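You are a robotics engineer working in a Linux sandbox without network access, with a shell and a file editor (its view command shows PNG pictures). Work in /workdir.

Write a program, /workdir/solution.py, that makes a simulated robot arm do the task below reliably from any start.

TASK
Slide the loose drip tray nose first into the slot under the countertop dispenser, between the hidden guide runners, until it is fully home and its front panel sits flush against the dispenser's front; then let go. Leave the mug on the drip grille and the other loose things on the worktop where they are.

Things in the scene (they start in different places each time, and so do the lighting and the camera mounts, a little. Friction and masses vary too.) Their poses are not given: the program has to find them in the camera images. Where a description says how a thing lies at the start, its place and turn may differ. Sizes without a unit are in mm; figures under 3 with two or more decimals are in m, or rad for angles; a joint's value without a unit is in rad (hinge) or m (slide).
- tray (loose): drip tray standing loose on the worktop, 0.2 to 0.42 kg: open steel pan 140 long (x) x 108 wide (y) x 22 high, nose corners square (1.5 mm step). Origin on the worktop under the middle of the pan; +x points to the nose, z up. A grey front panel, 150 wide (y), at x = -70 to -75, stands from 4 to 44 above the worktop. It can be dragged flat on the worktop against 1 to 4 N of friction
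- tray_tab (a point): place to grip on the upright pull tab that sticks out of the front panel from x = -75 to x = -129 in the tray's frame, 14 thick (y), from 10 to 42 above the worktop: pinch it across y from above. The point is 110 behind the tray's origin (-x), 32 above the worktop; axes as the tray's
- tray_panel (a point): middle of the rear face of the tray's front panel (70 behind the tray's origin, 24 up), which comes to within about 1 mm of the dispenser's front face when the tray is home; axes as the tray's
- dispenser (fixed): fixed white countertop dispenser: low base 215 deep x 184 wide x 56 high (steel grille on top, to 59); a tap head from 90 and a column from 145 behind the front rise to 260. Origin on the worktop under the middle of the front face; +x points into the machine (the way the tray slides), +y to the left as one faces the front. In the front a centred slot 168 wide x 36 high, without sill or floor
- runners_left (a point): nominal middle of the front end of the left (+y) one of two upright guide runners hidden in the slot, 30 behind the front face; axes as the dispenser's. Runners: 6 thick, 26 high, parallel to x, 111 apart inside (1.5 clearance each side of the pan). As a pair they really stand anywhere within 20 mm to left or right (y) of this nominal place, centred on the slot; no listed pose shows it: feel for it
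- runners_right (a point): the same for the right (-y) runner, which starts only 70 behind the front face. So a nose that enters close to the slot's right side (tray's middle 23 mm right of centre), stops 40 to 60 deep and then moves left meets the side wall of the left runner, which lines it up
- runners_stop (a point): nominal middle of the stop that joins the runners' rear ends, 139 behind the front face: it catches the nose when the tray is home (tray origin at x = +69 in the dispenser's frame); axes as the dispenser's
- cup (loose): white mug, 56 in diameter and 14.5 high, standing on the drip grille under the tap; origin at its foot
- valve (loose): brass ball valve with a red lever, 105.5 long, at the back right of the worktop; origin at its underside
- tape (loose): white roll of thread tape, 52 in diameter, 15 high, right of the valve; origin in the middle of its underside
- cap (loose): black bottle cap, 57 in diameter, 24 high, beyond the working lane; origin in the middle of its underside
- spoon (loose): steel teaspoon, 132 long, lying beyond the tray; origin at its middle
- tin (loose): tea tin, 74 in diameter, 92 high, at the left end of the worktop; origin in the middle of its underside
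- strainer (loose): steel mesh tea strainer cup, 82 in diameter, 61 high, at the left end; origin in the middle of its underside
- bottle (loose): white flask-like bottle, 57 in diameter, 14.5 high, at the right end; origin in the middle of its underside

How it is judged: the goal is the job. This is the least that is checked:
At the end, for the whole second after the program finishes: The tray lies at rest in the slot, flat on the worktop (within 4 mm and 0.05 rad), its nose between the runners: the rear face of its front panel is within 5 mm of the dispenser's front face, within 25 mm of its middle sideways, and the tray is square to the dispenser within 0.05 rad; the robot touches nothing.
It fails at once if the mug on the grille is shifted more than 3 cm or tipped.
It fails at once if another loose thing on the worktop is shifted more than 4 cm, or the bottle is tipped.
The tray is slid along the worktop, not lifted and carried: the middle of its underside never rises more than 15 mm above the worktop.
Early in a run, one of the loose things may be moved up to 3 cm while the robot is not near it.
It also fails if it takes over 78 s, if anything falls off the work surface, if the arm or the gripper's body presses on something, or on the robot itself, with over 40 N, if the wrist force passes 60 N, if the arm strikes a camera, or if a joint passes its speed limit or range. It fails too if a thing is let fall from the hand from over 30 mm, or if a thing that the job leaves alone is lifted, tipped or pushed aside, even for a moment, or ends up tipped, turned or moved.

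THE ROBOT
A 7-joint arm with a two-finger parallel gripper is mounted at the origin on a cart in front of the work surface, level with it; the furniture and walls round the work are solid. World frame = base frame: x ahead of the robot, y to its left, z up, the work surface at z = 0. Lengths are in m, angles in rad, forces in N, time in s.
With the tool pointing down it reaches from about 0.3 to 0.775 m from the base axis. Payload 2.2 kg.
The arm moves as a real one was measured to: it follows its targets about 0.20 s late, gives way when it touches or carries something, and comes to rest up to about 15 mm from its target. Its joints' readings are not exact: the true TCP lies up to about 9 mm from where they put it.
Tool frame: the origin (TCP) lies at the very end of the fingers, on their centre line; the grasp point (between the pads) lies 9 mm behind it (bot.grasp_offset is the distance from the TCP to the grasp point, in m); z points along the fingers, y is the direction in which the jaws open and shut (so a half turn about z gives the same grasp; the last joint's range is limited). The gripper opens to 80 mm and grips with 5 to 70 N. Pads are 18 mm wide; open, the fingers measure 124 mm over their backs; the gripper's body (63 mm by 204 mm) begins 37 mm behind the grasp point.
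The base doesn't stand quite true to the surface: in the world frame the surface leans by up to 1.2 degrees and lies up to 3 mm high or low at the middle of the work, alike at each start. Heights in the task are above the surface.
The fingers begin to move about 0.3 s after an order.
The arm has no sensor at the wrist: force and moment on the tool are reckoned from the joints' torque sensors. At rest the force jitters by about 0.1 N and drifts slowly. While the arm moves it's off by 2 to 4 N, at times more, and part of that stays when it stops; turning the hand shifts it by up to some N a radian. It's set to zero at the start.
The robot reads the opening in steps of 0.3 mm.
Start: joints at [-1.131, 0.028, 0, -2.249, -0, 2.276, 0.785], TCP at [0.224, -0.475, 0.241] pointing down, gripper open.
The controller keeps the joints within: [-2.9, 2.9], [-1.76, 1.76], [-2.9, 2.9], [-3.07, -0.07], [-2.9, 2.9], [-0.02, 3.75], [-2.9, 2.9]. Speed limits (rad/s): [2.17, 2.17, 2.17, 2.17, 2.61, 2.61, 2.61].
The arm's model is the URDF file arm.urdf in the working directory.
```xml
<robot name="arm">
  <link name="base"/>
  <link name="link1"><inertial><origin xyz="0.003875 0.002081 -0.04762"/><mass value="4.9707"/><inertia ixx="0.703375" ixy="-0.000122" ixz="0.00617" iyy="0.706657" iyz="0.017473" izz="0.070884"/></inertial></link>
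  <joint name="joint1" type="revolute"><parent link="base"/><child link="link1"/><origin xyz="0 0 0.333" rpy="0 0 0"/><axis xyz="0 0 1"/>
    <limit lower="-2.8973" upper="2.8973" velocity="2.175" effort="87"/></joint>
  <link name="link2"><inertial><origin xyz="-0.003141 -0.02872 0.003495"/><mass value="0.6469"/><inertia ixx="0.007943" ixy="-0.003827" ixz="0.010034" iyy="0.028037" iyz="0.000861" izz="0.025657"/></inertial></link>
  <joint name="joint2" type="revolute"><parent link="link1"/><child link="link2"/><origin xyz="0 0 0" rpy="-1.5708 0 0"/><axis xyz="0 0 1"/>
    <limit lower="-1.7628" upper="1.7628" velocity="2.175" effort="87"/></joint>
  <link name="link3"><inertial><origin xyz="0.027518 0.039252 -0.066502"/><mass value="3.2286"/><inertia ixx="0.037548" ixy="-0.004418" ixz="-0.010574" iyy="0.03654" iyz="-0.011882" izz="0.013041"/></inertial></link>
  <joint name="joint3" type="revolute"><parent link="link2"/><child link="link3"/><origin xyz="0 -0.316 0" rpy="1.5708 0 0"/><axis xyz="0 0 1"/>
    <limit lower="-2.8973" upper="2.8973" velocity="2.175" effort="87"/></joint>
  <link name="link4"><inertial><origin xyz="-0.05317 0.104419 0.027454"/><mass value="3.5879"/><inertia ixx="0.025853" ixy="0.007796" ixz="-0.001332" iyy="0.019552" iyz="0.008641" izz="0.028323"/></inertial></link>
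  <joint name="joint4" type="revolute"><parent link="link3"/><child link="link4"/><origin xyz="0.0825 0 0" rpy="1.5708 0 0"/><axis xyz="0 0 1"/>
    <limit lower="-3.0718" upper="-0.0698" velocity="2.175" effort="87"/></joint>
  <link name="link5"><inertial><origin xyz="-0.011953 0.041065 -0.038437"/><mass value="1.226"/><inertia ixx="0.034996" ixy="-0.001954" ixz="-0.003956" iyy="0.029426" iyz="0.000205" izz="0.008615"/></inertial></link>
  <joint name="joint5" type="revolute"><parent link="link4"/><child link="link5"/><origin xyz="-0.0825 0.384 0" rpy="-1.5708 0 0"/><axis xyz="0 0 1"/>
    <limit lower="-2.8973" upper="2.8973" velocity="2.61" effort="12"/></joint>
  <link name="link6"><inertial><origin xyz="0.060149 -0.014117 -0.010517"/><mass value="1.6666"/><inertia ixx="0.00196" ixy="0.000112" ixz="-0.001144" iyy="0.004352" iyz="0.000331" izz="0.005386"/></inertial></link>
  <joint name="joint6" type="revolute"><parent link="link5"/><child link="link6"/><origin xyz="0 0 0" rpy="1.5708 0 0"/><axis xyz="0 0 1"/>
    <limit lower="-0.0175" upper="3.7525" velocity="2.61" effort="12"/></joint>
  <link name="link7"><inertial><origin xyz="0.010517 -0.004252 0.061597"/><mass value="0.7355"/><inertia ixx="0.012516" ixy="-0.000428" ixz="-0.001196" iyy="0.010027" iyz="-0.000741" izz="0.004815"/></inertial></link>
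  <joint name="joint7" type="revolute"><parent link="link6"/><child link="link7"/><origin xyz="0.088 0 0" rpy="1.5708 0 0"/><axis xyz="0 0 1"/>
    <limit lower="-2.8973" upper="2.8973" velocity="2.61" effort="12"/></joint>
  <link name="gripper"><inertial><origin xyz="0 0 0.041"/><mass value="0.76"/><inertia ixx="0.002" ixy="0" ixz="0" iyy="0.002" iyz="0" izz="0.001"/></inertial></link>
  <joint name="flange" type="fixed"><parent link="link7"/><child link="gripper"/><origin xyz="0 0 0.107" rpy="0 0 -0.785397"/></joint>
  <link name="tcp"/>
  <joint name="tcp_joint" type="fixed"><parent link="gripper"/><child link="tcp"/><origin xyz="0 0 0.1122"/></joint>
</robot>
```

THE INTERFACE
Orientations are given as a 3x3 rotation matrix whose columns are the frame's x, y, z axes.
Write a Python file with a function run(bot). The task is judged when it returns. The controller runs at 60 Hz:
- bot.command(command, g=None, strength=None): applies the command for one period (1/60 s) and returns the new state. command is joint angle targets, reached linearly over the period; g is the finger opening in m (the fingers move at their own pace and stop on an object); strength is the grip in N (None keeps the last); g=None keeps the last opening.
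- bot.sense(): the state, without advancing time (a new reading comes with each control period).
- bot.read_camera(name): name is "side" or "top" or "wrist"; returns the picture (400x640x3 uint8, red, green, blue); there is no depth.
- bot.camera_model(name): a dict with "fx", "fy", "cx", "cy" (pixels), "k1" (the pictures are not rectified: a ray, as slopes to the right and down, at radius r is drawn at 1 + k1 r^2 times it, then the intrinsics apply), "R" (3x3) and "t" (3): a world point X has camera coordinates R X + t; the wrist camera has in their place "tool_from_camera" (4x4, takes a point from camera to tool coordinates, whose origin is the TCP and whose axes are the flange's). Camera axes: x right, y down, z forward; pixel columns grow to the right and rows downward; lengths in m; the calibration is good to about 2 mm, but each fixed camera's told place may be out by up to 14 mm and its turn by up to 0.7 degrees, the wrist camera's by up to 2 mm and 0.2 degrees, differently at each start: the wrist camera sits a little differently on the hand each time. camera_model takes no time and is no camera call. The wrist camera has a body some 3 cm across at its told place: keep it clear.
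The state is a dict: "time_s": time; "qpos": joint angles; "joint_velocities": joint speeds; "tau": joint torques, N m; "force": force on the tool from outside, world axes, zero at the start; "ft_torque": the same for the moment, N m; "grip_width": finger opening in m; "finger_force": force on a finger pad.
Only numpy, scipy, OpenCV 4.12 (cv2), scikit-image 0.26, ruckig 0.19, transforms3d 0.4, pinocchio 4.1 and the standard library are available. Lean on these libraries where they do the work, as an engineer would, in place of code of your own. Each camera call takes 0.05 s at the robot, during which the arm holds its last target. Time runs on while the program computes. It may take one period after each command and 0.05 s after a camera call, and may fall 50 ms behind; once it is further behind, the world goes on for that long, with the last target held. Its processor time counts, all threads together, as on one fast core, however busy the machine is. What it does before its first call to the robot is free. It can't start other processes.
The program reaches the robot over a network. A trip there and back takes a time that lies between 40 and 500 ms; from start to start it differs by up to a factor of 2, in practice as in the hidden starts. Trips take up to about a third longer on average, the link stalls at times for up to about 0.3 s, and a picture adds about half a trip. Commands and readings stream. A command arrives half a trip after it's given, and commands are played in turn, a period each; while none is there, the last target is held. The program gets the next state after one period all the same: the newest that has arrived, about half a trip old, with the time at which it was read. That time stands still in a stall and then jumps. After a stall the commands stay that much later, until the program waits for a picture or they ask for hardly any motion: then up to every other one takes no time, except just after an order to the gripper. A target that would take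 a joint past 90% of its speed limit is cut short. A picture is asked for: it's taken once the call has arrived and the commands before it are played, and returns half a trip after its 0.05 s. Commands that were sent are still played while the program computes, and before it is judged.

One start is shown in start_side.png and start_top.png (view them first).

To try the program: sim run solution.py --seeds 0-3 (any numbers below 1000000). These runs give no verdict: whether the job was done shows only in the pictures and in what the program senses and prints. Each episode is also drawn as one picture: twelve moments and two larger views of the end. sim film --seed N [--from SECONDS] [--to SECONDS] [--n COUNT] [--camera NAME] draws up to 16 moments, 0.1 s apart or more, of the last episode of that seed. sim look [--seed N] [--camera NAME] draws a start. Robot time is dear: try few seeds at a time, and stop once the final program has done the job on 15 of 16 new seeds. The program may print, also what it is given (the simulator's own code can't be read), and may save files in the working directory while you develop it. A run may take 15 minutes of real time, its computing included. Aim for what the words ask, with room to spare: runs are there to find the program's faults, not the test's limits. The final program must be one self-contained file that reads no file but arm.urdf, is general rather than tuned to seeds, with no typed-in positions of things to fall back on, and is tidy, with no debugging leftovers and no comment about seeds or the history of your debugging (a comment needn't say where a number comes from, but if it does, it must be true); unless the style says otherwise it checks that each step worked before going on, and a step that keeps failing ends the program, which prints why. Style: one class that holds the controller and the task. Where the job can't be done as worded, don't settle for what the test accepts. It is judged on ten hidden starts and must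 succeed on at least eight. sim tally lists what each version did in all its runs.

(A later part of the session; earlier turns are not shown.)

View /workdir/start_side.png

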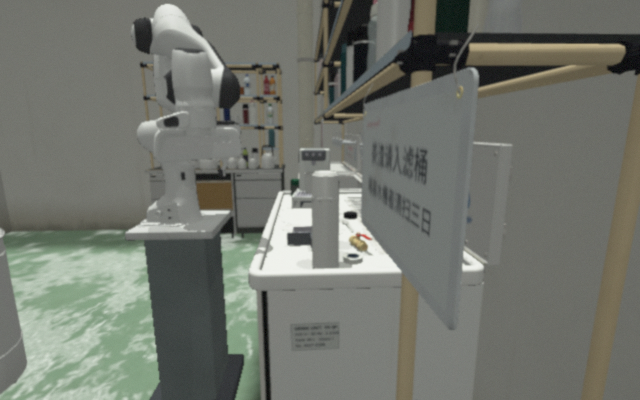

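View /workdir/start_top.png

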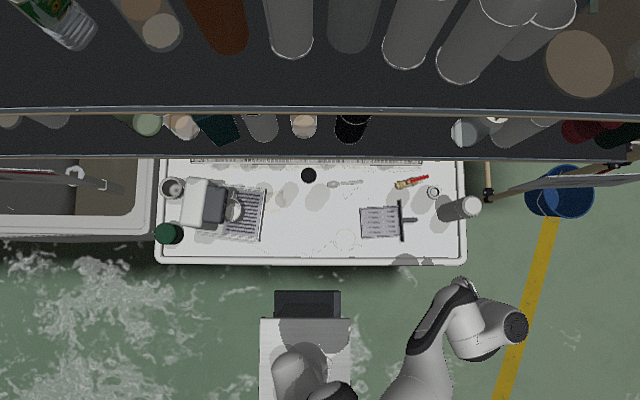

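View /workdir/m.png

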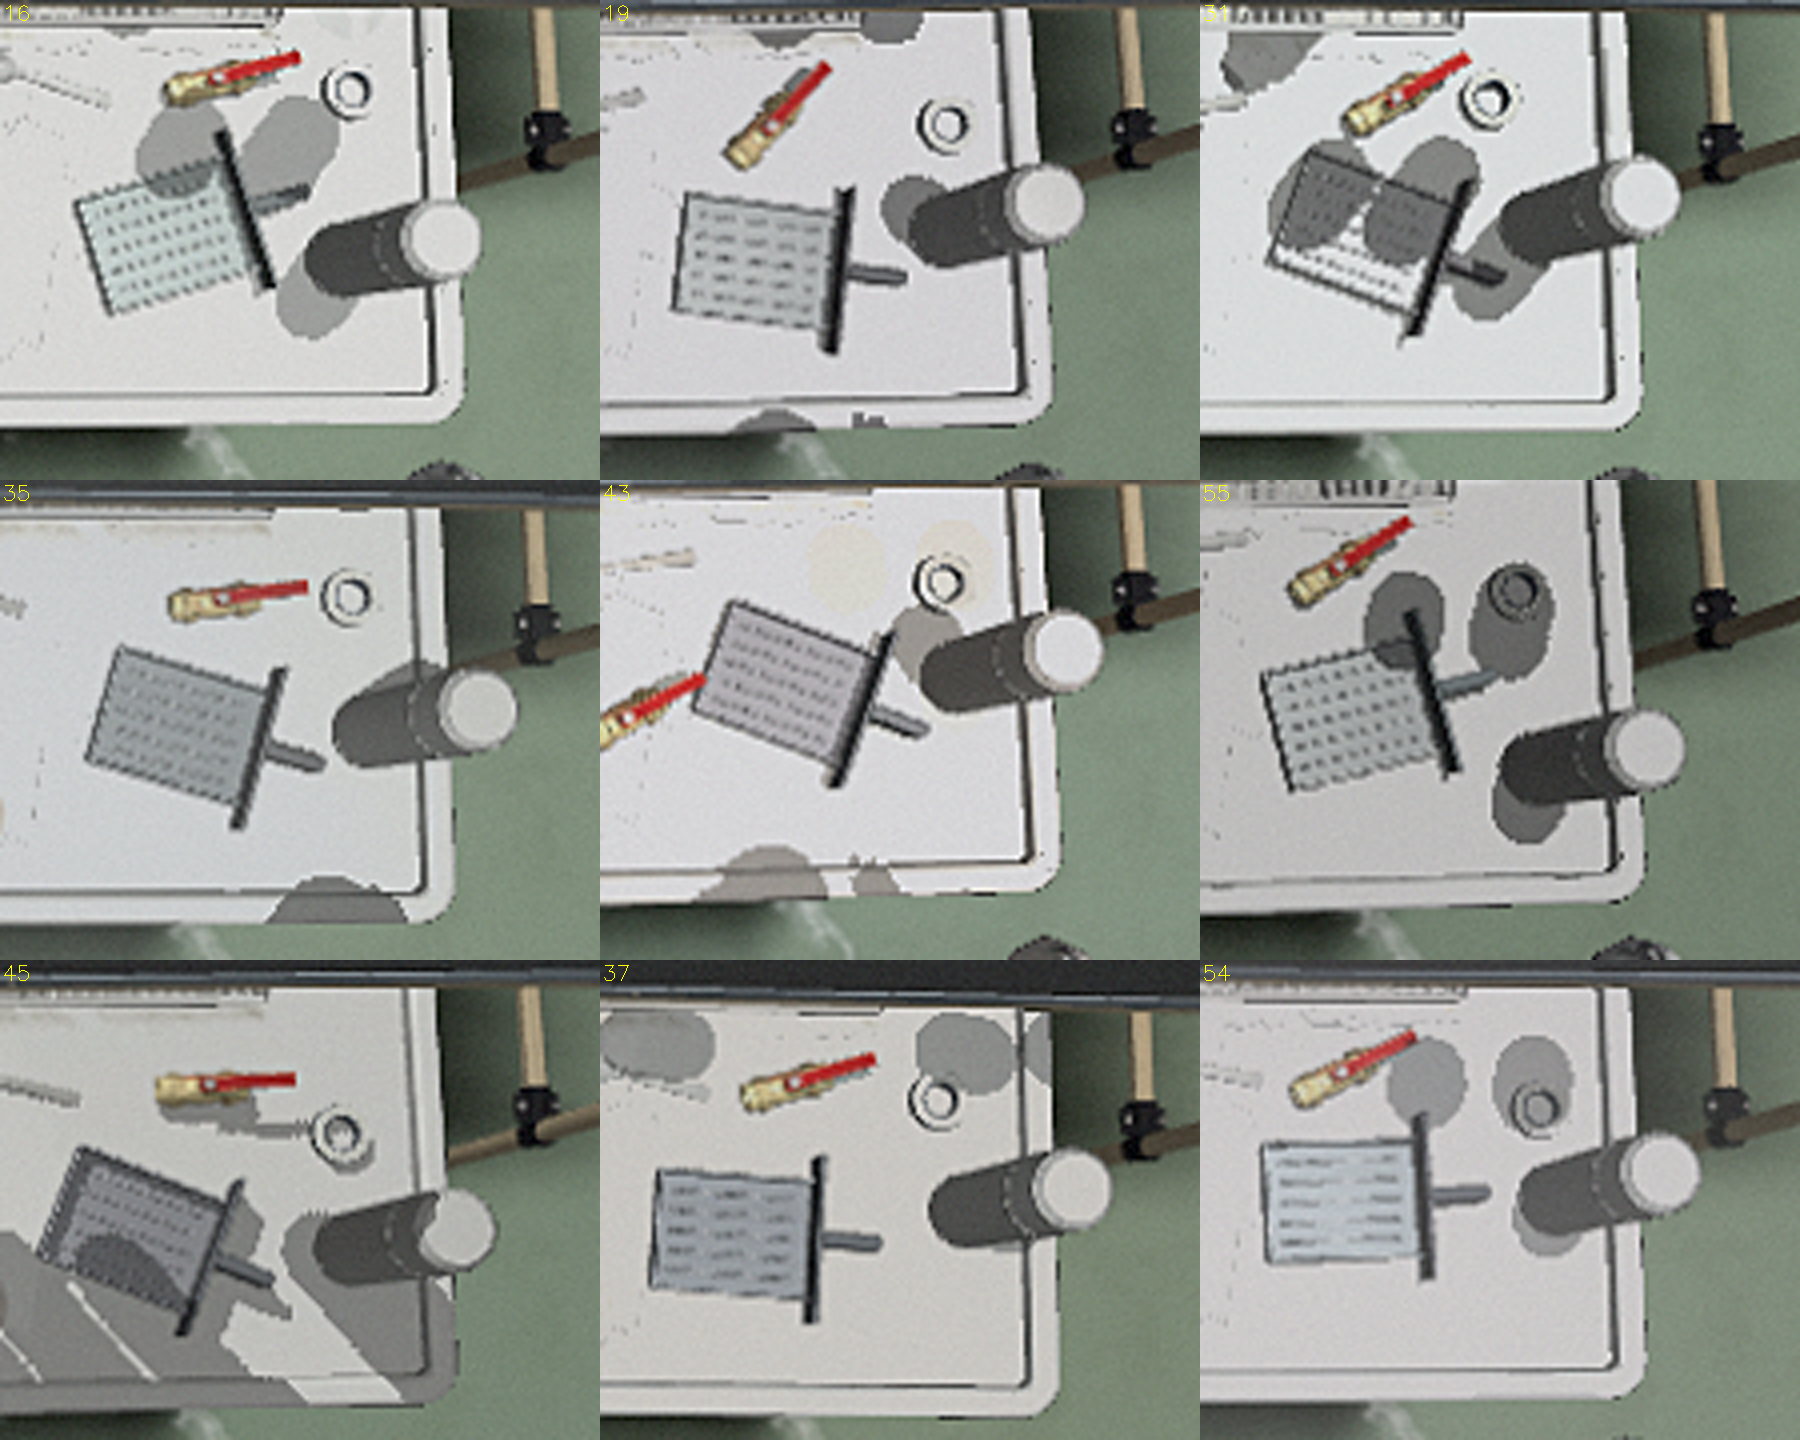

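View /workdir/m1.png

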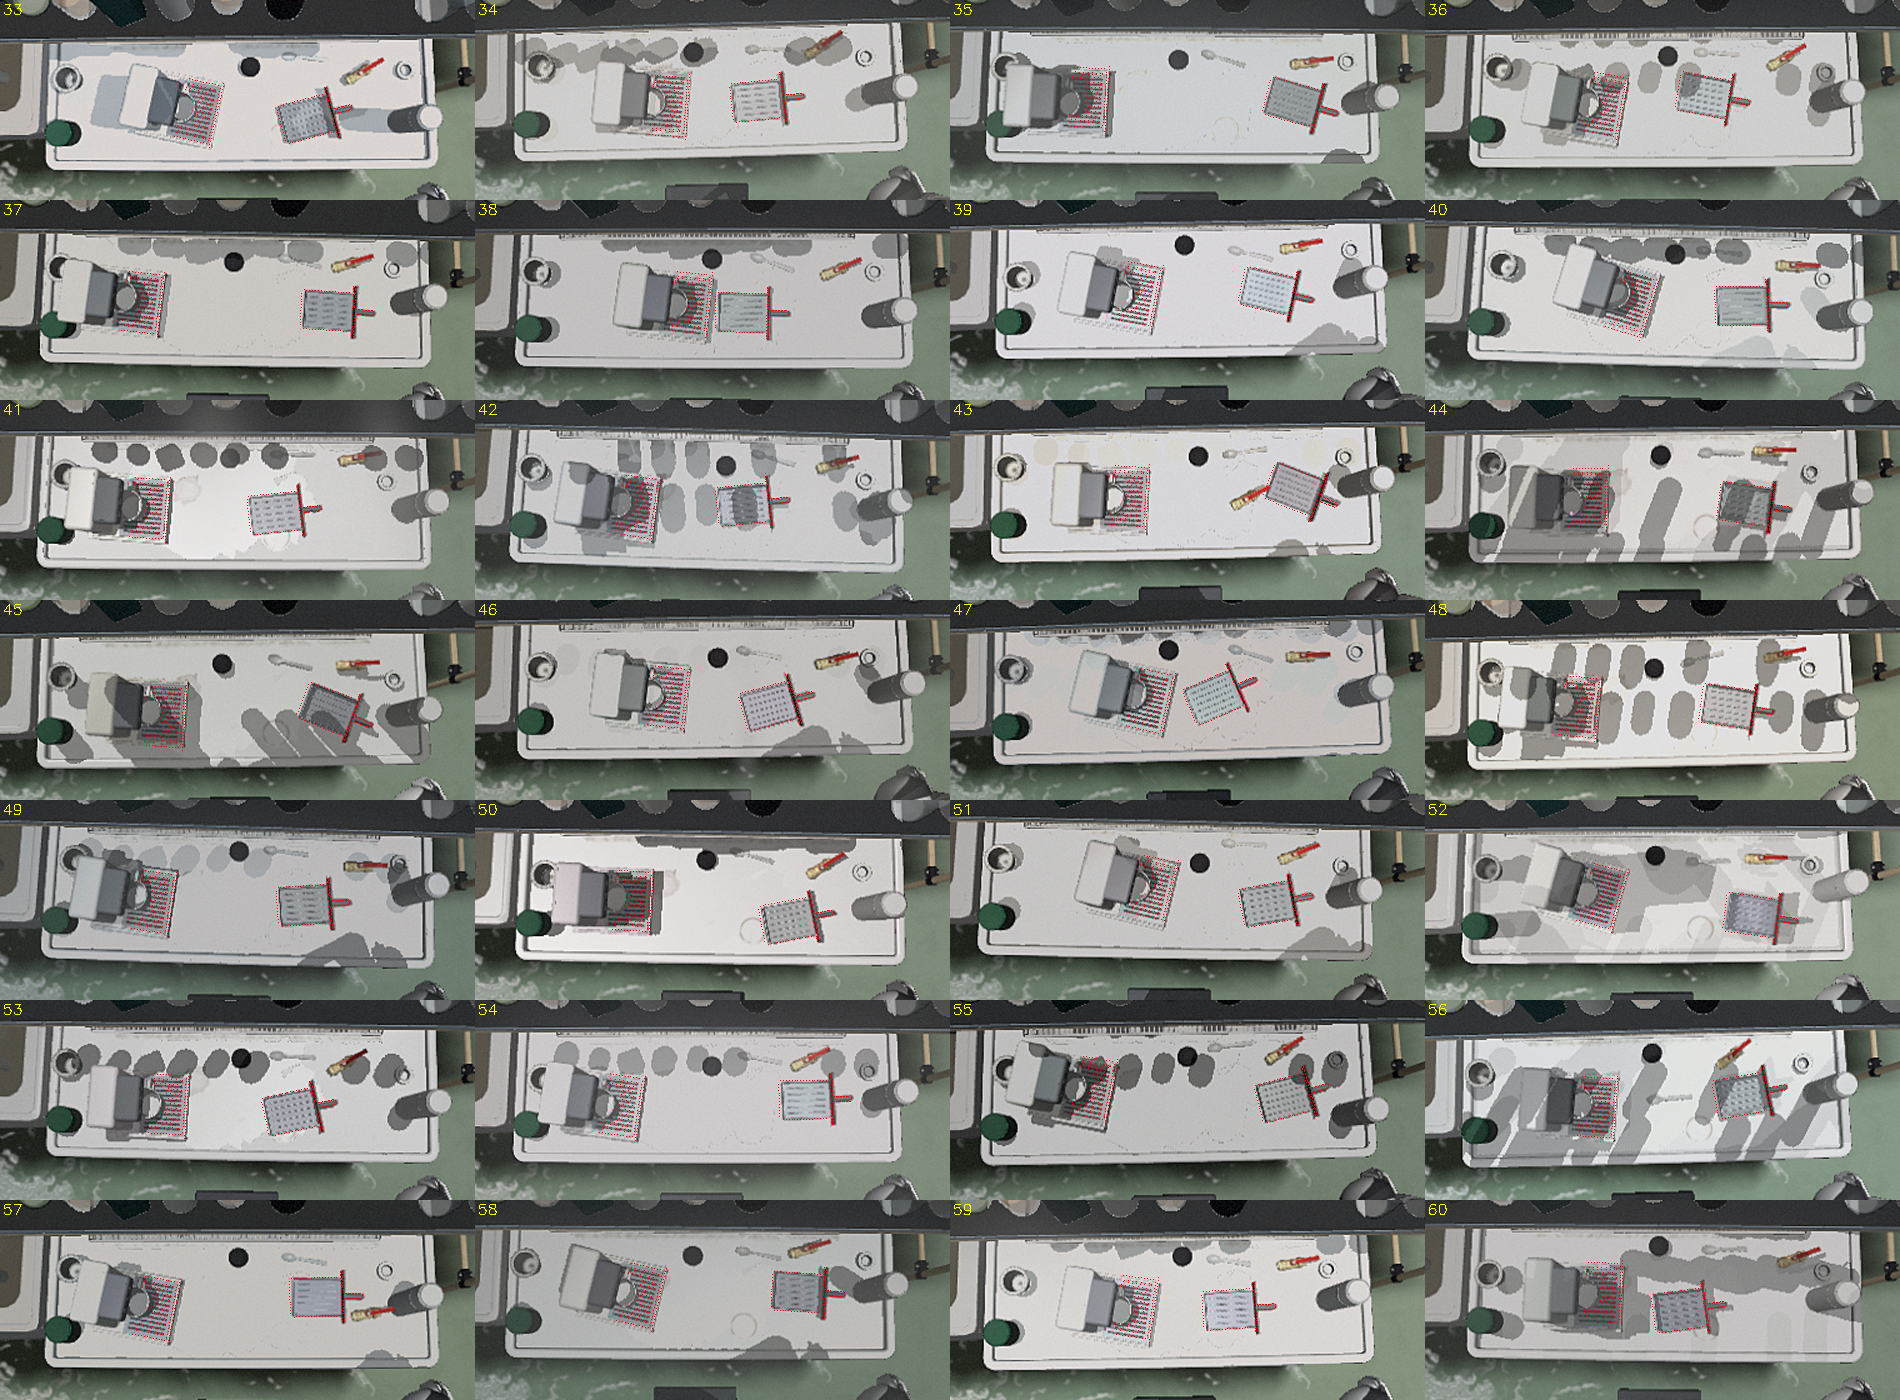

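```bash
cd /workdir && cat > idn.py <<'E'
from u import *
from scipy.optimize import least_squares as ls
o=pickle.load(open('d/c1.pkl','rb'));L=o['log']
c=np.array([l[0] for l in L]);q=np.array([l[1]['qpos'] for l in L]);v=np.array([l[1]['joint_velocities'] for l in L]);t=np.array([l[1]['time_s'] for l in L])
Kq=np.diag([40,30,50,25,35,25,10.])
for kx in (400,750):
  print(kx)
  for im,qq,cc in o['shots']:
    J=pin.computeFrameJacobian(M,D,qq,F,pin.LOCAL_WORLD_ALIGNED)
    for off in (0.1122,):
        r=fk(qq)[:3,2]*-off;J2=J.copy();J2[:3]-=pin.skew(r)@J[3:]
        print((Kq+J2.T@np.diag([kx]*3+[15]*3)@J2)@(cc-qq), (Kq+J.T@np.diag([kx]*3+[15]*3)@J)@(cc-qq))
def T(c):
    T=np.eye(4);T[:3,:3]=c['R'];T[:3,3]=c['t'];return T
o['side_img']=cv2.resize(o['side_img'][:,:,::-1],None,fx=2.5,fy=2.5,interpolation=cv2.INTER_CUBIC)
b=ls(lambda x:proj(o['top'],T(o['top']),np.r_[x,0])-[130+748/2.4,130+215/2.4],[.5,0]).x
h=ls(lambda x:proj(o['top'],T(o['top']),np.r_[b,x])-[130+827/2.4,130+197/2.4],[.2]).x;print(b,h)
for z in(0,.2,.22,.24,.26):
    p=proj(o['side'],T(o['side']),np.r_[b,z])*2.5;cv2.circle(o['side_img'],tuple(p.astype(int)),3,(0,0,255),-1)
for y in np.arange(-.6,.6,.1):
    p=proj(o['side'],T(o['side']),np.r_[.62,y,.42])*2.5;cv2.circle(o['side_img'],tuple(p.astype(int)),3,(0,255,255),-1)
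cv2.imwrite('m.png',o['side_img'])
E
python3 idn.py
```

View /workdir/m.png

```text
400
[ 0.5937 -0.4951 -0.2265  1.4351  0.8959 -0.6687 -0.3947] [ 1.0336 -0.6621  0.227   1.4318  1.0487 -0.6725 -0.3947]
[ 0.6159 -0.6326 -0.4381 -0.0575 -0.8635  0.5543  0.3753] [ 0.2246 -0.6738 -0.8418  0.1408 -0.8755  0.6144  0.3753]
[ 0.4026 -2.005  -0.2735 -0.3515  0.9907 -0.8042 -0.3628] [ 0.9232 -2.0828  0.3087 -0.2738  1.1287 -1.2616 -0.3628]
[ 0.3106 -1.9726 -0.4776 -0.2215 -0.7931  0.4522  0.3812] [ 0.0443 -1.6624 -0.7442 -0.3911 -0.8382  0.3557  0.3812]
[-0.0052 -0.1772  0.4757  1.0226  0.9863 -0.907  -0.3536] [ 0.2064 -0.7492  0.8207  1.4304  1.2983 -1.0826 -0.3536]
750
[ 0.6782 -1.2032 -0.1408  2.3529  0.9127 -0.44   -0.3947] [ 1.503  -1.5165  0.7097  2.3468  1.1993 -0.447  -0.3947]
[ 0.8192 -0.8465 -0.232  -0.0551 -0.8671  0.5438  0.3753] [ 0.0857 -0.9236 -0.9889  0.3167 -0.8896  0.6565  0.3753]
[ 0.5363 -2.931  -0.1242 -0.3565  0.9841 -1.0004 -0.3628] [ 1.5124 -3.077   0.9673 -0.2107  1.2428 -1.858  -0.3628]
[ 0.3475 -2.9032 -0.4395 -0.0315 -0.7929  0.4138  0.3812] [-0.1519 -2.3216 -0.9394 -0.3496 -0.8775  0.2329  0.3812]
[ 0.1844 -0.4917  0.69    1.571   1.0667 -0.8742 -0.3536] [ 0.5812 -1.5642  1.3368  2.3357  1.6518 -1.2034 -0.3536]
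[ 0.4391 -0.4528] [0.2868]
```

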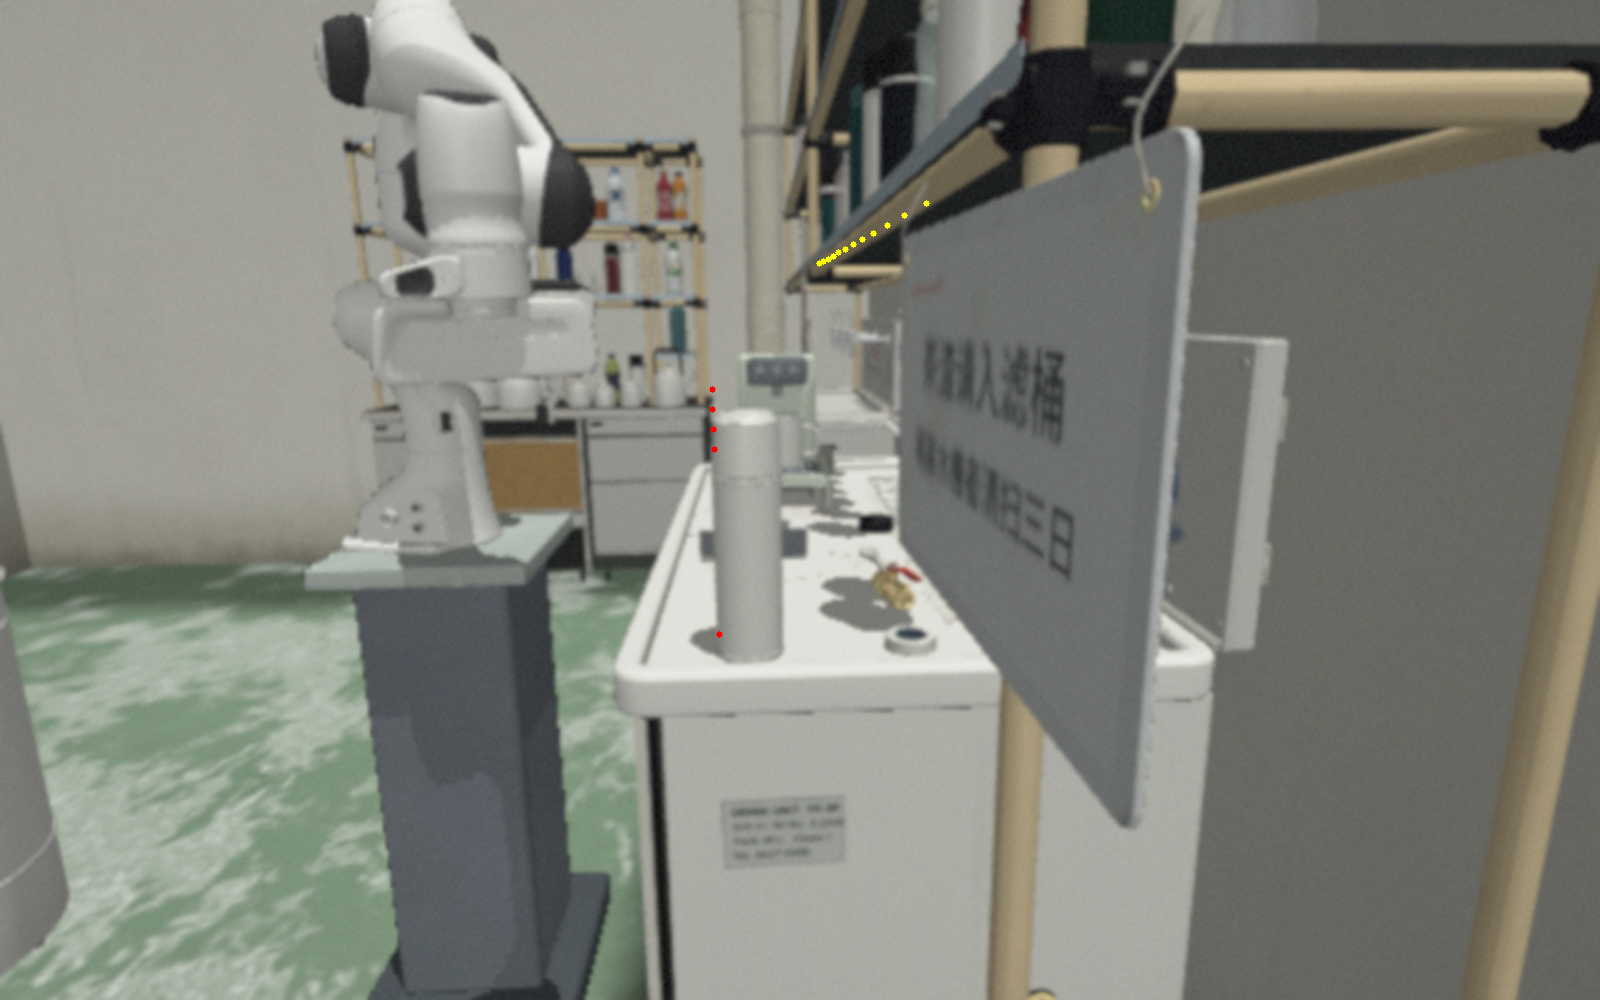

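```bash
cd /workdir && cat > solution.py <<'E'
"""Slide the drip tray into the dispenser's slot, between its hidden runners.

The top camera finds things roughly and the wrist camera fits edge models to them.
A tray that stands far out is first hauled up to the dispenser by its side wall,
because the hand may have no room between the tab and the tall bottle. It is then
pinched by the tab, entered on the right of the slot, moved left until it meets the
left runner, and pushed home along that runner.
"""
from collections import deque

import cv2
import numpy as np
import pinocchio as pin
import ruckig
from scipy.ndimage import map_coordinates
from scipy.optimize import least_squares
from scipy.spatial.transform import Rotation

inv = np.linalg.inv
norm = np.linalg.norm
X, Y, Z = np.eye(3)


def pose(x=0.0, y=0.0, z=0.0, yaw=0.0):
    """Level frame as a 4x4 matrix."""
    return pin.SE3(pin.exp3(Z * yaw), np.array([x, y, z], float)).homogeneous


def hand_pose(x, y, z, lean):
    """Hand pointing down, camera side towards +x, wrist leaning back by `lean`."""
    frame = pose(x, y, z)
    frame[:3, :3] = pin.rpy.rpyToMatrix(np.pi, -lean, 0.0)
    return frame


def yaw_of(frame):
    return np.arctan2(frame[1, 0], frame[0, 0])


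def apply(frame, points):
    return points @ frame[:3, :3].T + frame[:3, 3]


def difference(goal, frame):
    """Shift and rotation vector, in world axes, that take `frame` to `goal`."""
    return np.r_[goal[:3, 3] - frame[:3, 3], pin.log3(goal[:3, :3] @ frame[:3, :3].T)]


def displaced(frame, step):
    """The inverse of `difference`."""
    return pin.SE3(pin.exp3(step[3:]) @ frame[:3, :3], frame[:3, 3] + step[:3]).homogeneous


def edge(start, end, bright_side, spacing=4):
    """Edge given in mm, as rows of a point in m and the direction of its brighter side."""
    count = max(2, round(norm(np.subtract(end, start)) / spacing))
    return np.c_[np.linspace(start, end, count) / 1000, np.tile(bright_side, (count, 1))]


def ring(radius, height):
    """Edge of a dark disc, in the form that `edge` gives."""
    turn = np.linspace(0, 2 * np.pi, 48, endpoint=False)
    outward = np.c_[np.cos(turn), np.sin(turn), 0 * turn]
    return np.c_[outward * radius + Z * height, outward]


# Edges seen from above, each set in its own thing's frame.
HANDLE_EDGES = np.vstack(
    [edge((-75, 10 * s, 43), (-75, 72 * s, 43), -X, 2) for s in (1, -1)]
    + [edge((-73.5, 75 * s, 43), (-71.5, 75 * s, 43), s * Y, 0.4) for s in (1, -1)]
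    + [edge((-124, 7 * s, 40), (-78, 7 * s, 40), s * Y, 2) for s in (1, -1)]
    + [edge((-129, -3, 40), (-129, 3, 40), -X, 1)])
TRAY_EDGES = np.vstack(
    [HANDLE_EDGES, edge((70, -50, 22), (70, 50, 22), X)]
    + [edge((-70, 57 * s, 43), (-70, 72 * s, 43), X, 2) for s in (1, -1)]
    + [edge((-62, 54 * s, 22), (66, 54 * s, 22), s * Y) for s in (1, -1)])
GRILLE_EDGES = np.vstack(
    [edge((20, y + 2.5 * s, 59.5), (55 if abs(y) < 45 else 100, y + 2.5 * s, 59.5), s * Y, 6)
     for y in range(-65, 66, 13) for s in (1, -1)]
    + [edge((17, y - 1, 59.5), (17, y + 1, 59.5), -X, 0.7) for y in range(-65, 66, 13)]
    + [edge((6, -77, 58), (6, 77, 58), -X)]
    + [edge((9, 80 * s, 59), (100, 80 * s, 59), s * Y, 2) for s in (1, -1)])
CAP_EDGES = ring(0.0285, 0.023)

# The tray is steered by the middle of its nose. Depths and sides are the nose's
# x and y in the dispenser's frame.
NOSE = pose(0.070)
TRAY_BOXES = np.array([[-0.070, 0.070, 0.054], [-0.1425, 0.0025, 0.075],
                       [-0.172, 0.027, 0.007]])  # middle x, half length, half width
STAGE_DEPTH, FEEL_DEPTH, HOME_DEPTH = -0.035, 0.050, 0.139
ENTRY_SIDE, RUNNER_RANGE = -0.0245, 0.020

# Grasps: pose of the point between the pads in the tray's frame, thickness held.
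# The lean on the tab keeps the wrist camera clear of the mug when the tray is home.
TAB_GRASP = hand_pose(-0.115, 0.0, 0.029, 0.15), (0.011, 0.017)
WALL_GRASP = hand_pose(0.010, 0.053, 0.018, 0.0), (0.0005, 0.006)
OPENING, GRIP_FORCE, HOVER = 0.040, 70.0, 0.065

# The arm as springs in the joints and at the flange, with dry friction and sag.
JOINT_SPRINGS = np.diag([40.0, 30, 50, 25, 35, 25, 10])
FLANGE_SPRINGS = np.diag([400.0, 400, 400, 15, 15, 15])
JOINT_FRICTION = np.array([0.3, 0.75, 0.3, 0.7, 0.85, 0.62, 0.36])
JOINT_SAG = np.array([0.0, -1.2, 0.0, 0.5, 0.05, -0.15, 0.0])
FRICTION_REVERSAL = 0.002
TRIM_RATE = 0.9
TRIM_LIMIT = np.array([0.015, 0.015, 0.015, 0.05, 0.05, 0.05])
ALL_AXES, NO_AXES = np.ones(6), np.zeros(6)
SLIDING_AXES = np.array([1.0, 1, 0, 1, 1, 1])
PERIOD = 1 / 60
FORCE_LIMIT, TIME_LIMIT = 35.0, 75.0


class TrayRobot:
    """The arm's controller, the vision and the task."""

    def __init__(self, bot):
        cv2.setNumThreads(1)
        self.bot = bot
        self.model = pin.buildModelFromUrdf("arm.urdf")
        self.data = self.model.createData()
        self.tcp, self.flange = map(self.model.getFrameId, ("tcp", "gripper"))
        self.pads = pose(z=-bot.grasp_offset)
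        self.state = bot.sense()
        self.q = self.state["qpos"].copy()
        self.opening = OPENING
        self.friction_side = np.zeros(7)
        self.trim = np.zeros(6)
        self.wrench = np.zeros(6)
        self.readings = deque([self.state], maxlen=60)
        self.steer(self.pads)
        self.dispenser = self.tray = self.cap = None

    # Control

    def tool_pose(self, q):
        pin.framesForwardKinematics(self.model, self.data, q)
        return self.data.oMf[self.tcp].homogeneous

    def jacobian(self, q, frame):
        return pin.computeFrameJacobian(self.model, self.data, q, frame, pin.LOCAL_WORLD_ALIGNED)

    def actual(self):
        """Measured pose of the steered frame."""
        return self.tool_pose(self.state["qpos"]) @ self.steered

    def steer(self, frame):
        """From now on, move this frame, which is fixed to the tool."""
        self.steered = frame
        self.target = self.tool_pose(self.q) @ frame
        self.trail = deque([self.q], maxlen=55)

    def tick(self, trimmed=NO_AXES):
        """One period of control, trimming away the error along the chosen axes."""
        goal = self.target @ inv(self.steered)
        jacobian = self.jacobian(self.q, self.tcp)
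        to_joints = inv(np.vstack([jacobian, np.eye(7)[2]]))[:, :6]
        step = to_joints @ difference(goal, self.tool_pose(self.q))
        self.q = self.q + step
        self.trail.append(self.q)
        self.friction_side = np.clip(self.friction_side + step / FRICTION_REVERSAL, -1, 1)

        # The delay is unknown, so the error is taken to the nearest recent target.
        errors = (np.array(self.trail) - self.state["qpos"]) @ jacobian.T
        error = errors[np.argmin(norm(errors * [1, 1, 1, 0.15, 0.15, 0.15], axis=1))]
        self.trim = np.clip(self.trim + TRIM_RATE * PERIOD * trimmed * error,
                            -TRIM_LIMIT, TRIM_LIMIT)

        force = self.wrench[:3]
        moment = self.wrench[3:] + np.cross(self.target[:3, 3] - goal[:3, 3], force)
        torque = (JOINT_FRICTION * self.friction_side + JOINT_SAG
                  + jacobian.T @ np.r_[force, moment])
        at_flange = self.jacobian(self.q, self.flange)
        stiffness = JOINT_SPRINGS + at_flange.T @ FLANGE_SPRINGS @ at_flange
        command = self.q + to_joints @ self.trim + np.linalg.solve(stiffness, torque)
        self.state = self.bot.command(command, g=self.opening, strength=GRIP_FORCE)
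        self.readings.append(self.state)
        if norm(self.recent("force", 4)) > FORCE_LIMIT:
            raise RuntimeError("the hand met too much force")
        if self.state["time_s"] > TIME_LIMIT:
            raise RuntimeError("time ran out")

    def recent(self, key, count):
        """Mean of the last readings."""
        return np.mean([state[key] for state in list(self.readings)[-count:]], axis=0)

    def hold(self, seconds, trimmed=NO_AXES):
        for _ in range(round(seconds / PERIOD)):
            self.tick(trimmed)

    def settle(self, trimmed=NO_AXES):
        """Wait until fresh readings show the arm at rest."""
        self.hold(0.45, trimmed)
        for _ in range(90):
            first, last = self.readings[-15], self.state
            if (last["time_s"] - first["time_s"] > 0.15
                    and np.abs(last["qpos"] - first["qpos"]).max() < 0.0015):
                return
            self.tick(trimmed)

    def move(self, goal, speed, turn_speed=0.5, trimmed=NO_AXES, until=None):
        """Move the steered frame in a line. Returns whether `until` cut the move short."""
        start = self.target
        step = difference(goal, start)
        plan = ruckig.InputParameter(1)
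        plan.target_position = [max(norm(step[:3]) / speed, norm(step[3:]) / turn_speed, 0.01)]
        plan.max_velocity, plan.max_acceleration, plan.max_jerk = [1.0], [2.5], [15.0]
        timing = ruckig.Trajectory(1)
        ruckig.Ruckig(1).calculate(plan, timing)
        for time in np.arange(PERIOD, timing.duration + PERIOD, PERIOD):
            share = timing.at_time(time)[0][0] / plan.target_position[0]
            self.target = displaced(start, share * step)
            self.tick(trimmed)
            if until and until():
                return True
        return False

    def press(self, force):
        """Ease into exerting a force, in world axes, at the steered frame."""
        for self.wrench in np.linspace(self.wrench, np.r_[force, 0, 0, 0], 20):
            self.tick()

    def set_fingers(self, opening):
        """Open or shut the fingers and return the width at which they stop."""
        self.opening = opening
        self.hold(0.8)
        for _ in range(90):
            first, last = self.readings[-15], self.state
            if (last["time_s"] - first["time_s"] > 0.15
                    and abs(last["grip_width"] - first["grip_width"]) < 0.0005
                    and abs(last["grip_width"] - opening) < OPENING / 2):
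                break
            self.tick()
        return self.state["grip_width"]

    # Vision

    def picture(self, name):
        """A picture with what is needed to project world points into it."""
        camera = self.bot.camera_model(name)
        colour = self.bot.read_camera(name)
        if name == "wrist":
            self.tick()
            extrinsic = inv(self.tool_pose(self.state["qpos"]) @ camera["tool_from_camera"])
        else:
            extrinsic = pin.SE3(camera["R"], camera["t"]).homogeneous
        return {"colour": colour,
                "grey": cv2.cvtColor(colour, cv2.COLOR_RGB2GRAY).astype(np.float32),
                "extrinsic": extrinsic,
                "intrinsic": np.array([[camera["fx"], 0, camera["cx"]],
                                       [0, camera["fy"], camera["cy"]], [0, 0, 1]]),
                "distortion": np.array([camera["k1"], 0, 0, 0])}

    def look_down(self, frame, x, height):
        """Take a wrist picture straight down on the point (x, 0) of a frame."""
        mount = self.bot.camera_model("wrist")["tool_from_camera"]
        camera = frame @ pose(x, 0, height, -np.pi / 2) @ np.diag([1.0, -1, -1, 1])
        self.move(camera @ inv(mount) @ self.steered, 0.3, 1.3)
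        self.settle()
        return self.picture("wrist")

    @staticmethod
    def project(view, points):
        return cv2.projectPoints(apply(view["extrinsic"], points), np.zeros(3), np.zeros(3),
                                 view["intrinsic"], view["distortion"])[0][:, 0]

    @staticmethod
    def plan_view(view, image, corner, size, cell):
        """Resample a picture on a level grid, whose columns run along x and rows along y."""
        grid = view["extrinsic"][:3] @ np.array(
            [[cell, 0, corner[0]], [0, cell, corner[1]], [0, 0, corner[2]], [0, 0, 1]])
        maps = cv2.initUndistortRectifyMap(view["intrinsic"], view["distortion"], inv(grid),
                                           np.eye(3), tuple(map(int, size)), cv2.CV_32FC1)
        return cv2.remap(image, *maps, cv2.INTER_LINEAR, borderMode=cv2.BORDER_REPLICATE)

    def search(self, view, edges, guess, reach, turn, cell):
        """Match the edges at every level pose around a guess; return the best score and pose."""
        # The edges are carried along their sight lines on to one level.
        level = np.median(edges[:, 2])
        eye = inv(view["extrinsic"] @ guess)[:3, 3]
        flat = eye + (edges[:, :3] - eye) * ((level - eye[2]) / (edges[:, 2:3] - eye[2]))
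        radius = int(norm(flat[:, :2], axis=1).max() / cell) + 2
        half = (np.broadcast_to(reach, 2) / cell).astype(int) + radius
        corner = guess[:3, 3] + np.r_[-half * cell, level]
        plan = self.plan_view(view, np.log(view["grey"] + 10), corner, 2 * half + 1, cell)
        slope = np.dstack([cv2.Sobel(plan, -1, 1, 0), cv2.Sobel(plan, -1, 0, 1)])
        slope /= norm(slope, axis=2, keepdims=True) + 0.5
        best = -np.inf, None
        for yaw in yaw_of(guess) + np.linspace(-turn, turn, 1 + 2 * round(turn / (20 * cell))):
            turned = pose(yaw=yaw)
            column, row = np.rint(apply(turned, flat)[:, :2] / cell).astype(int).T + radius
            template = np.zeros((2 * radius + 1, 2 * radius + 1, 2), np.float32)
            np.add.at(template, (row, column), apply(turned, edges[:, 3:])[:, :2] / len(edges))
            _, score, _, place = cv2.minMaxLoc(cv2.matchTemplate(slope, template, cv2.TM_CCORR))
            if score > best[0]:
                best = score, pose(*corner[:2] + np.add(place, radius) * cell, guess[2, 3], yaw)
        return best

    def fit(self, view, edges, guess):
        """Refine a pose on the picture's edges; return the share of edges found and the pose."""
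        level = pose(*guess[:3, 3], yaw_of(guess))
        spread = np.array([0.02, 0.02, 0.004, 0.004, 0.004, 0.1])
        step = np.zeros(6)
        for reach in (6, 4, 2.5, 2.5):
            frame = displaced(level, step)
            pixels = self.project(view, apply(frame, edges[:, :3]))
            across = self.project(view, apply(frame, edges[:, :3] + 0.001 * edges[:, 3:])) - pixels
            across /= norm(across, axis=1, keepdims=True)
            offsets = np.arange(-reach, reach + 0.1, 0.25)
            samples = pixels[:, None] + offsets[:, None] * across[:, None]
            light, dark = (map_coordinates(view["grey"], (samples + s * across[:, None]).T[::-1],
                                           order=1, cval=np.nan).T for s in (1, -1))
            visible = np.isfinite(light + dark).all(axis=1)
            rise = np.nan_to_num(light - dark)
            peak = np.argmax(rise * np.exp(-0.5 * (offsets / reach) ** 2), axis=1)
            rows = np.arange(len(edges))
            found = visible & (rise[rows, peak] > 2 + 0.06 * dark[rows, peak])
            if found.sum() < 20:
                return 0.0, guess
            seen = samples[rows, peak][found]

            def misfit(trial):
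                drawn = self.project(view, apply(displaced(level, trial), edges[found, :3]))
                return np.r_[((drawn - seen) * across[found]).sum(axis=1), trial / spread]

            result = least_squares(misfit, step, loss="soft_l1", f_scale=0.5, x_scale=spread,
                                   max_nfev=8)
            step = result.x
        return np.sum(np.abs(result.fun[:-6]) < 1.2) / visible.sum(), displaced(level, step)

    def locate(self, view, name, edges, guess, reach, turn):
        """Find a thing in a wrist picture."""
        starts = [self.search(view, edges, guess @ pose(z=z), reach, turn, 0.001)[1]
                  for z in (-0.007, 0.0, 0.007)]
        share, frame = max((self.fit(view, edges, start) for start in starts), key=lambda f: f[0])
        if share < 0.45:
            raise RuntimeError(f"the wrist camera cannot make out the {name}")
        return pose(*frame[:3, 3], yaw_of(frame))

    # Task

    def survey(self):
        """Find the dispenser, the tray and the cap."""
        top = self.picture("top")
        lane, reach = pose(0.52, yaw=np.pi / 2), (0.2, 0.45)
        rough = {}
        for name, edges in ("dispenser", GRILLE_EDGES), ("tray", TRAY_EDGES):
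            score, rough[name] = self.search(top, edges, lane, reach, 0.8, 0.002)
            if score < 0.3:
                raise RuntimeError(f"the top camera cannot make out the {name}")
        view = self.look_down(rough["dispenser"], -0.035, 0.32)
        self.dispenser = self.locate(view, "dispenser", GRILLE_EDGES, rough["dispenser"], 0.045, 0.08)
        self.tray = self.dispenser @ inv(rough["dispenser"]) @ rough["tray"]
        view = self.look_down(self.tray, -0.015, 0.33)
        self.tray = self.locate(view, "tray", TRAY_EDGES, self.tray, 0.045, 0.2)

    def nose(self):
        """Measured depth, side and yaw of the held tray's nose."""
        frame = inv(self.dispenser) @ self.actual()
        return np.array([frame[0, 3], frame[1, 3], yaw_of(frame)])

    def load(self, count=8):
        """Force along the slot, force across it and moment about the vertical."""
        force = self.recent("force", count) @ self.dispenser[:3, :3]
        return np.r_[force[:2], self.recent("ft_torque", count)[2]]

    def slide(self, depth, side, speed, yaw=0.0, **options):
        """Slide the held tray so that its nose comes to this place."""
        start = (inv(self.dispenser) @ self.tray @ NOSE)[:3, 3]
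        height = start[2] * np.clip(depth / min(start[0], -0.1), 0, 1)
        return self.move(self.dispenser @ pose(depth, side, height, yaw), speed, 0.3, **options)

    def pinch(self, grasp):
        """Take hold of the tray and steer it by its nose from then on."""
        grip, (thinnest, thickest) = grasp
        for _ in range(2):
            self.move(self.tray @ pose(z=HOVER) @ grip, 0.2, 0.9, ALL_AXES)
            self.settle()
            self.tray = self.locate(self.picture("wrist"), "tray", TRAY_EDGES, self.tray, 0.012, 0.04)
            self.move(self.tray @ pose(z=0.035) @ grip, 0.08, trimmed=ALL_AXES)
            self.move(self.tray @ grip, 0.04, trimmed=ALL_AXES)
            self.settle(ALL_AXES)
            if thinnest < self.set_fingers(0.0) < thickest:
                held = inv(self.tray) @ self.actual()
                pitch = pin.log3(held[:3, :3] @ grip[:3, :3].T) * Y
                held = displaced(grip, np.r_[(held - grip)[:3, 3] * [1, 0, 1], pitch])
                self.steer(self.pads @ inv(held) @ NOSE)
                self.press(-2.0 * Z)
                return
            self.set_fingers(OPENING)
        raise RuntimeError("the fingers keep missing the tray")

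    def let_go(self):
        """Take the load off the arm, open the fingers and lift the hand clear."""
        self.press(np.zeros(3))
        self.move(self.actual(), 0.04)
        self.settle()
        self.tray = self.actual() @ inv(NOSE)
        self.tray = pose(*self.tray[:3, 3], yaw_of(self.tray))
        if self.set_fingers(OPENING) < OPENING - 0.005:
            raise RuntimeError("the fingers do not open")
        self.steer(self.pads)
        self.move(pose(z=HOVER) @ self.target, 0.12)

    def haul(self):
        """Bring the tray up to the slot by its side wall."""
        self.pinch(WALL_GRASP)
        self.slide(STAGE_DEPTH, 0.0, 0.07, trimmed=SLIDING_AXES)
        self.settle()
        self.let_go()

    def insert(self):
        self.pinch(TAB_GRASP)
        self.slide(STAGE_DEPTH, -0.010, 0.05, trimmed=SLIDING_AXES)
        self.slide(0.0, -0.018, 0.025, trimmed=SLIDING_AXES)
        self.slide(0.018, ENTRY_SIDE, 0.02, trimmed=SLIDING_AXES)
        self.slide(FEEL_DEPTH, ENTRY_SIDE, 0.02, trimmed=SLIDING_AXES)
        self.settle()
        free = self.load(30)
        self.picture("wrist")
        self.slide(FEEL_DEPTH, 0.045, 0.010, until=lambda: free[2] - self.load()[2] > 1.0)
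        self.settle()
        self.picture("wrist")
        side = self.nose()[1]
        self.slide(FEEL_DEPTH, side, 0.03)
        self.press(self.dispenser[:3, :3] @ [0, 3.0, -2.0])
        self.slide(HOME_DEPTH + 0.035, side, 0.025, until=lambda: free[0] - self.load()[0] > 14)
        self.settle()
        self.picture("wrist")
        self.let_go()

    def inspect(self):
        view = self.look_down(self.dispenser, -0.02, 0.28)
        dispenser = self.locate(view, "dispenser", GRILLE_EDGES, self.dispenser, 0.012, 0.04)
        tray = self.locate(view, "tray", HANDLE_EDGES, self.tray, 0.02, 0.06)
        tray = inv(dispenser) @ tray
        print(tray[:3, 3], yaw_of(tray))

    def run(self):
        self.survey()
        if (inv(self.dispenser) @ self.tray @ NOSE)[0, 3] < STAGE_DEPTH - 0.05:
            self.haul()
        self.insert()
        self.inspect()


def run(bot):
    try:
        TrayRobot(bot).run()
    except RuntimeError as reason:
        print(f"Stopped: {reason}")
E
cat > suffix.py <<'E'


import pickle, zlib, time as _time
np.set_printoptions(precision=4, suppress=True, linewidth=170)
class Dev(TrayRobot):
    def __init__(s, bot):
        s.log=[]; s.views=[]; s.fits=[]; s.ev=[]
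        super().__init__(bot)
    def tick(s, *a, **k):
        try: super().tick(*a, **k)
        finally: s.log.append((s.state, s.target.copy(), s.actual(), s.trim.copy(), s.wrench.copy()))
    def picture(s, n):
        v=super().picture(n); s.views.append(dict(v, grey=None, name=n, t=s.state['time_s'], q=s.state['qpos'], actual=s.actual(), n=len(s.log))); return v
    def fit(s, view, edges, guess):
        r=super().fit(view, edges, guess); s.last.append(round(float(r[0]),2)); return r
    def locate(s, view, name, edges, guess, *a):
        s.last=[]; t=_time.process_time(); f=guess
        try:
            f=super().locate(view, name, edges, guess, *a)
        finally:
            s.fits.append((len(s.views)-1, name, edges, guess, f, a))
            print('%.1f'%s.state['time_s'], name, s.last, f[:3,3], round(yaw_of(f)-np.pi/2,3), 'd', difference(f,guess)[[0,1,2,5]], 'cpu %.2f'%(_time.process_time()-t))
        return f
    def set_fingers(s, o):
        w=super().set_fingers(o); print('%.1f'%s.state['time_s'],'fingers',round(w,4), 'err', difference(s.target,s.actual())); return w
    def slide(s, *a, **k):
        r=super().slide(*a, **k); s.ev.append(len(s.log))
        if VERBOSE: print('%.1f'%s.state['time_s'],'slide',np.array(a),r,'nose',s.nose(),'load',s.load().round(2))
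        return r
VERBOSE=True
_Base=TrayRobot
TrayRobot=Dev
_run=run
def run(bot):
    global TrayRobot
    box=[]
    def make(b):
        box.append(Dev(b)); return box[0]
    TrayRobot=make
    try: _run(bot)
    finally:
        r=box[0]; tag='%04x'%(zlib.crc32(bot.camera_model('top')['t'].tobytes())&0xffff)
        print('tag',tag,'end %.1f'%r.state['time_s'])
        pickle.dump(dict(log=r.log,views=r.views,fits=r.fits,ev=r.ev,dispenser=r.dispenser),open('d/r_%s.pkl'%tag,'wb'))
E
cat > off.py <<'E'
from u import *
import solution as S, time
class B:
    grasp_offset=.0088
    def sense(s): return dict(qpos=np.array([-1.13,0,0,-2.2,0,2.2,.78]))
R=S.TrayRobot(B())
def grey(v): return dict(v,grey=cv2.cvtColor(v['colour'],cv2.COLOR_RGB2GRAY).astype(np.float32))
def draw(v,items,k=1.4):
    im=cv2.resize(v['colour'][:,:,::-1],None,fx=k,fy=k,interpolation=cv2.INTER_CUBIC); im=cv2.convertScaleAbs(im,alpha=230/np.percentile(im,98))
    for e,f in items:
        for p in (R.project(v,S.apply(f,e[:,:3]))+.5)*k-.5:
            if abs(p).max()<5000: cv2.circle(im,tuple(np.rint(p).astype(int)),1,(0,0,255),-1)
    return im
def grid(ims,n,path):
    ims=ims+[0*ims[0]]*(-len(ims)%n); cv2.imwrite(path,np.vstack([np.hstack(ims[i:i+n]) for i in range(0,len(ims),n)]))
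E
python3 - <<'E'
from off import *
o=pickle.load(open('d/c1.pkl','rb'));c=o['wrist'];ims=[]
for k,e,g in [(0,S.TRAY_EDGES,S.pose(.456,-.066,0,1.57)),(2,S.GRILLE_EDGES,S.pose(.498,.182,0,1.53)),(3,S.GRILLE_EDGES,S.pose(.498,.182,0,1.53)),(4,S.GRILLE_EDGES,S.pose(.498,.182,0,1.53))]:
    im,q,_=o['shots'][k]
    v=grey(dict(colour=im,extrinsic=np.linalg.inv(fk(q)@c['tool_from_camera']),intrinsic=np.array([[c['fx'],0,c['cx']],[0,c['fy'],c['cy']],[0,0,1]]),distortion=np.array([c['k1'],0,0,0])))
    t=time.process_time();f=R.locate(v,'x',e,g,.045,.08);t=time.process_time()-t
    sh,f2=R.fit(v,e,f);print(t,sh,f[:3,3],S.yaw_of(f),f2[:3,2]);ims.append(draw(v,[(e,f2)]))
grid(ims,2,'m.png')
E
```

View /workdir/m.png

```text
0.28295850999999983 0.8452380952380952 [ 0.4915 -0.1075 -0.0005] 1.5715405471348949 [-0.0021 -0.0006  1.    ]
0.2807436059999999 0.9872881355932204 [ 0.5085  0.1578 -0.0051] 1.5494776027198067 [-0.0016  0.0002  1.    ]
0.28262833099999995 0.9820143884892086 [ 0.5128  0.1593 -0.0003] 1.5472743301570613 [-0.008   0.0046  1.    ]
0.28699842399999964 0.9943019943019943 [ 0.5068  0.1602 -0.0059] 1.5533269521049693 [-0.003   0.0037  1.    ]
```

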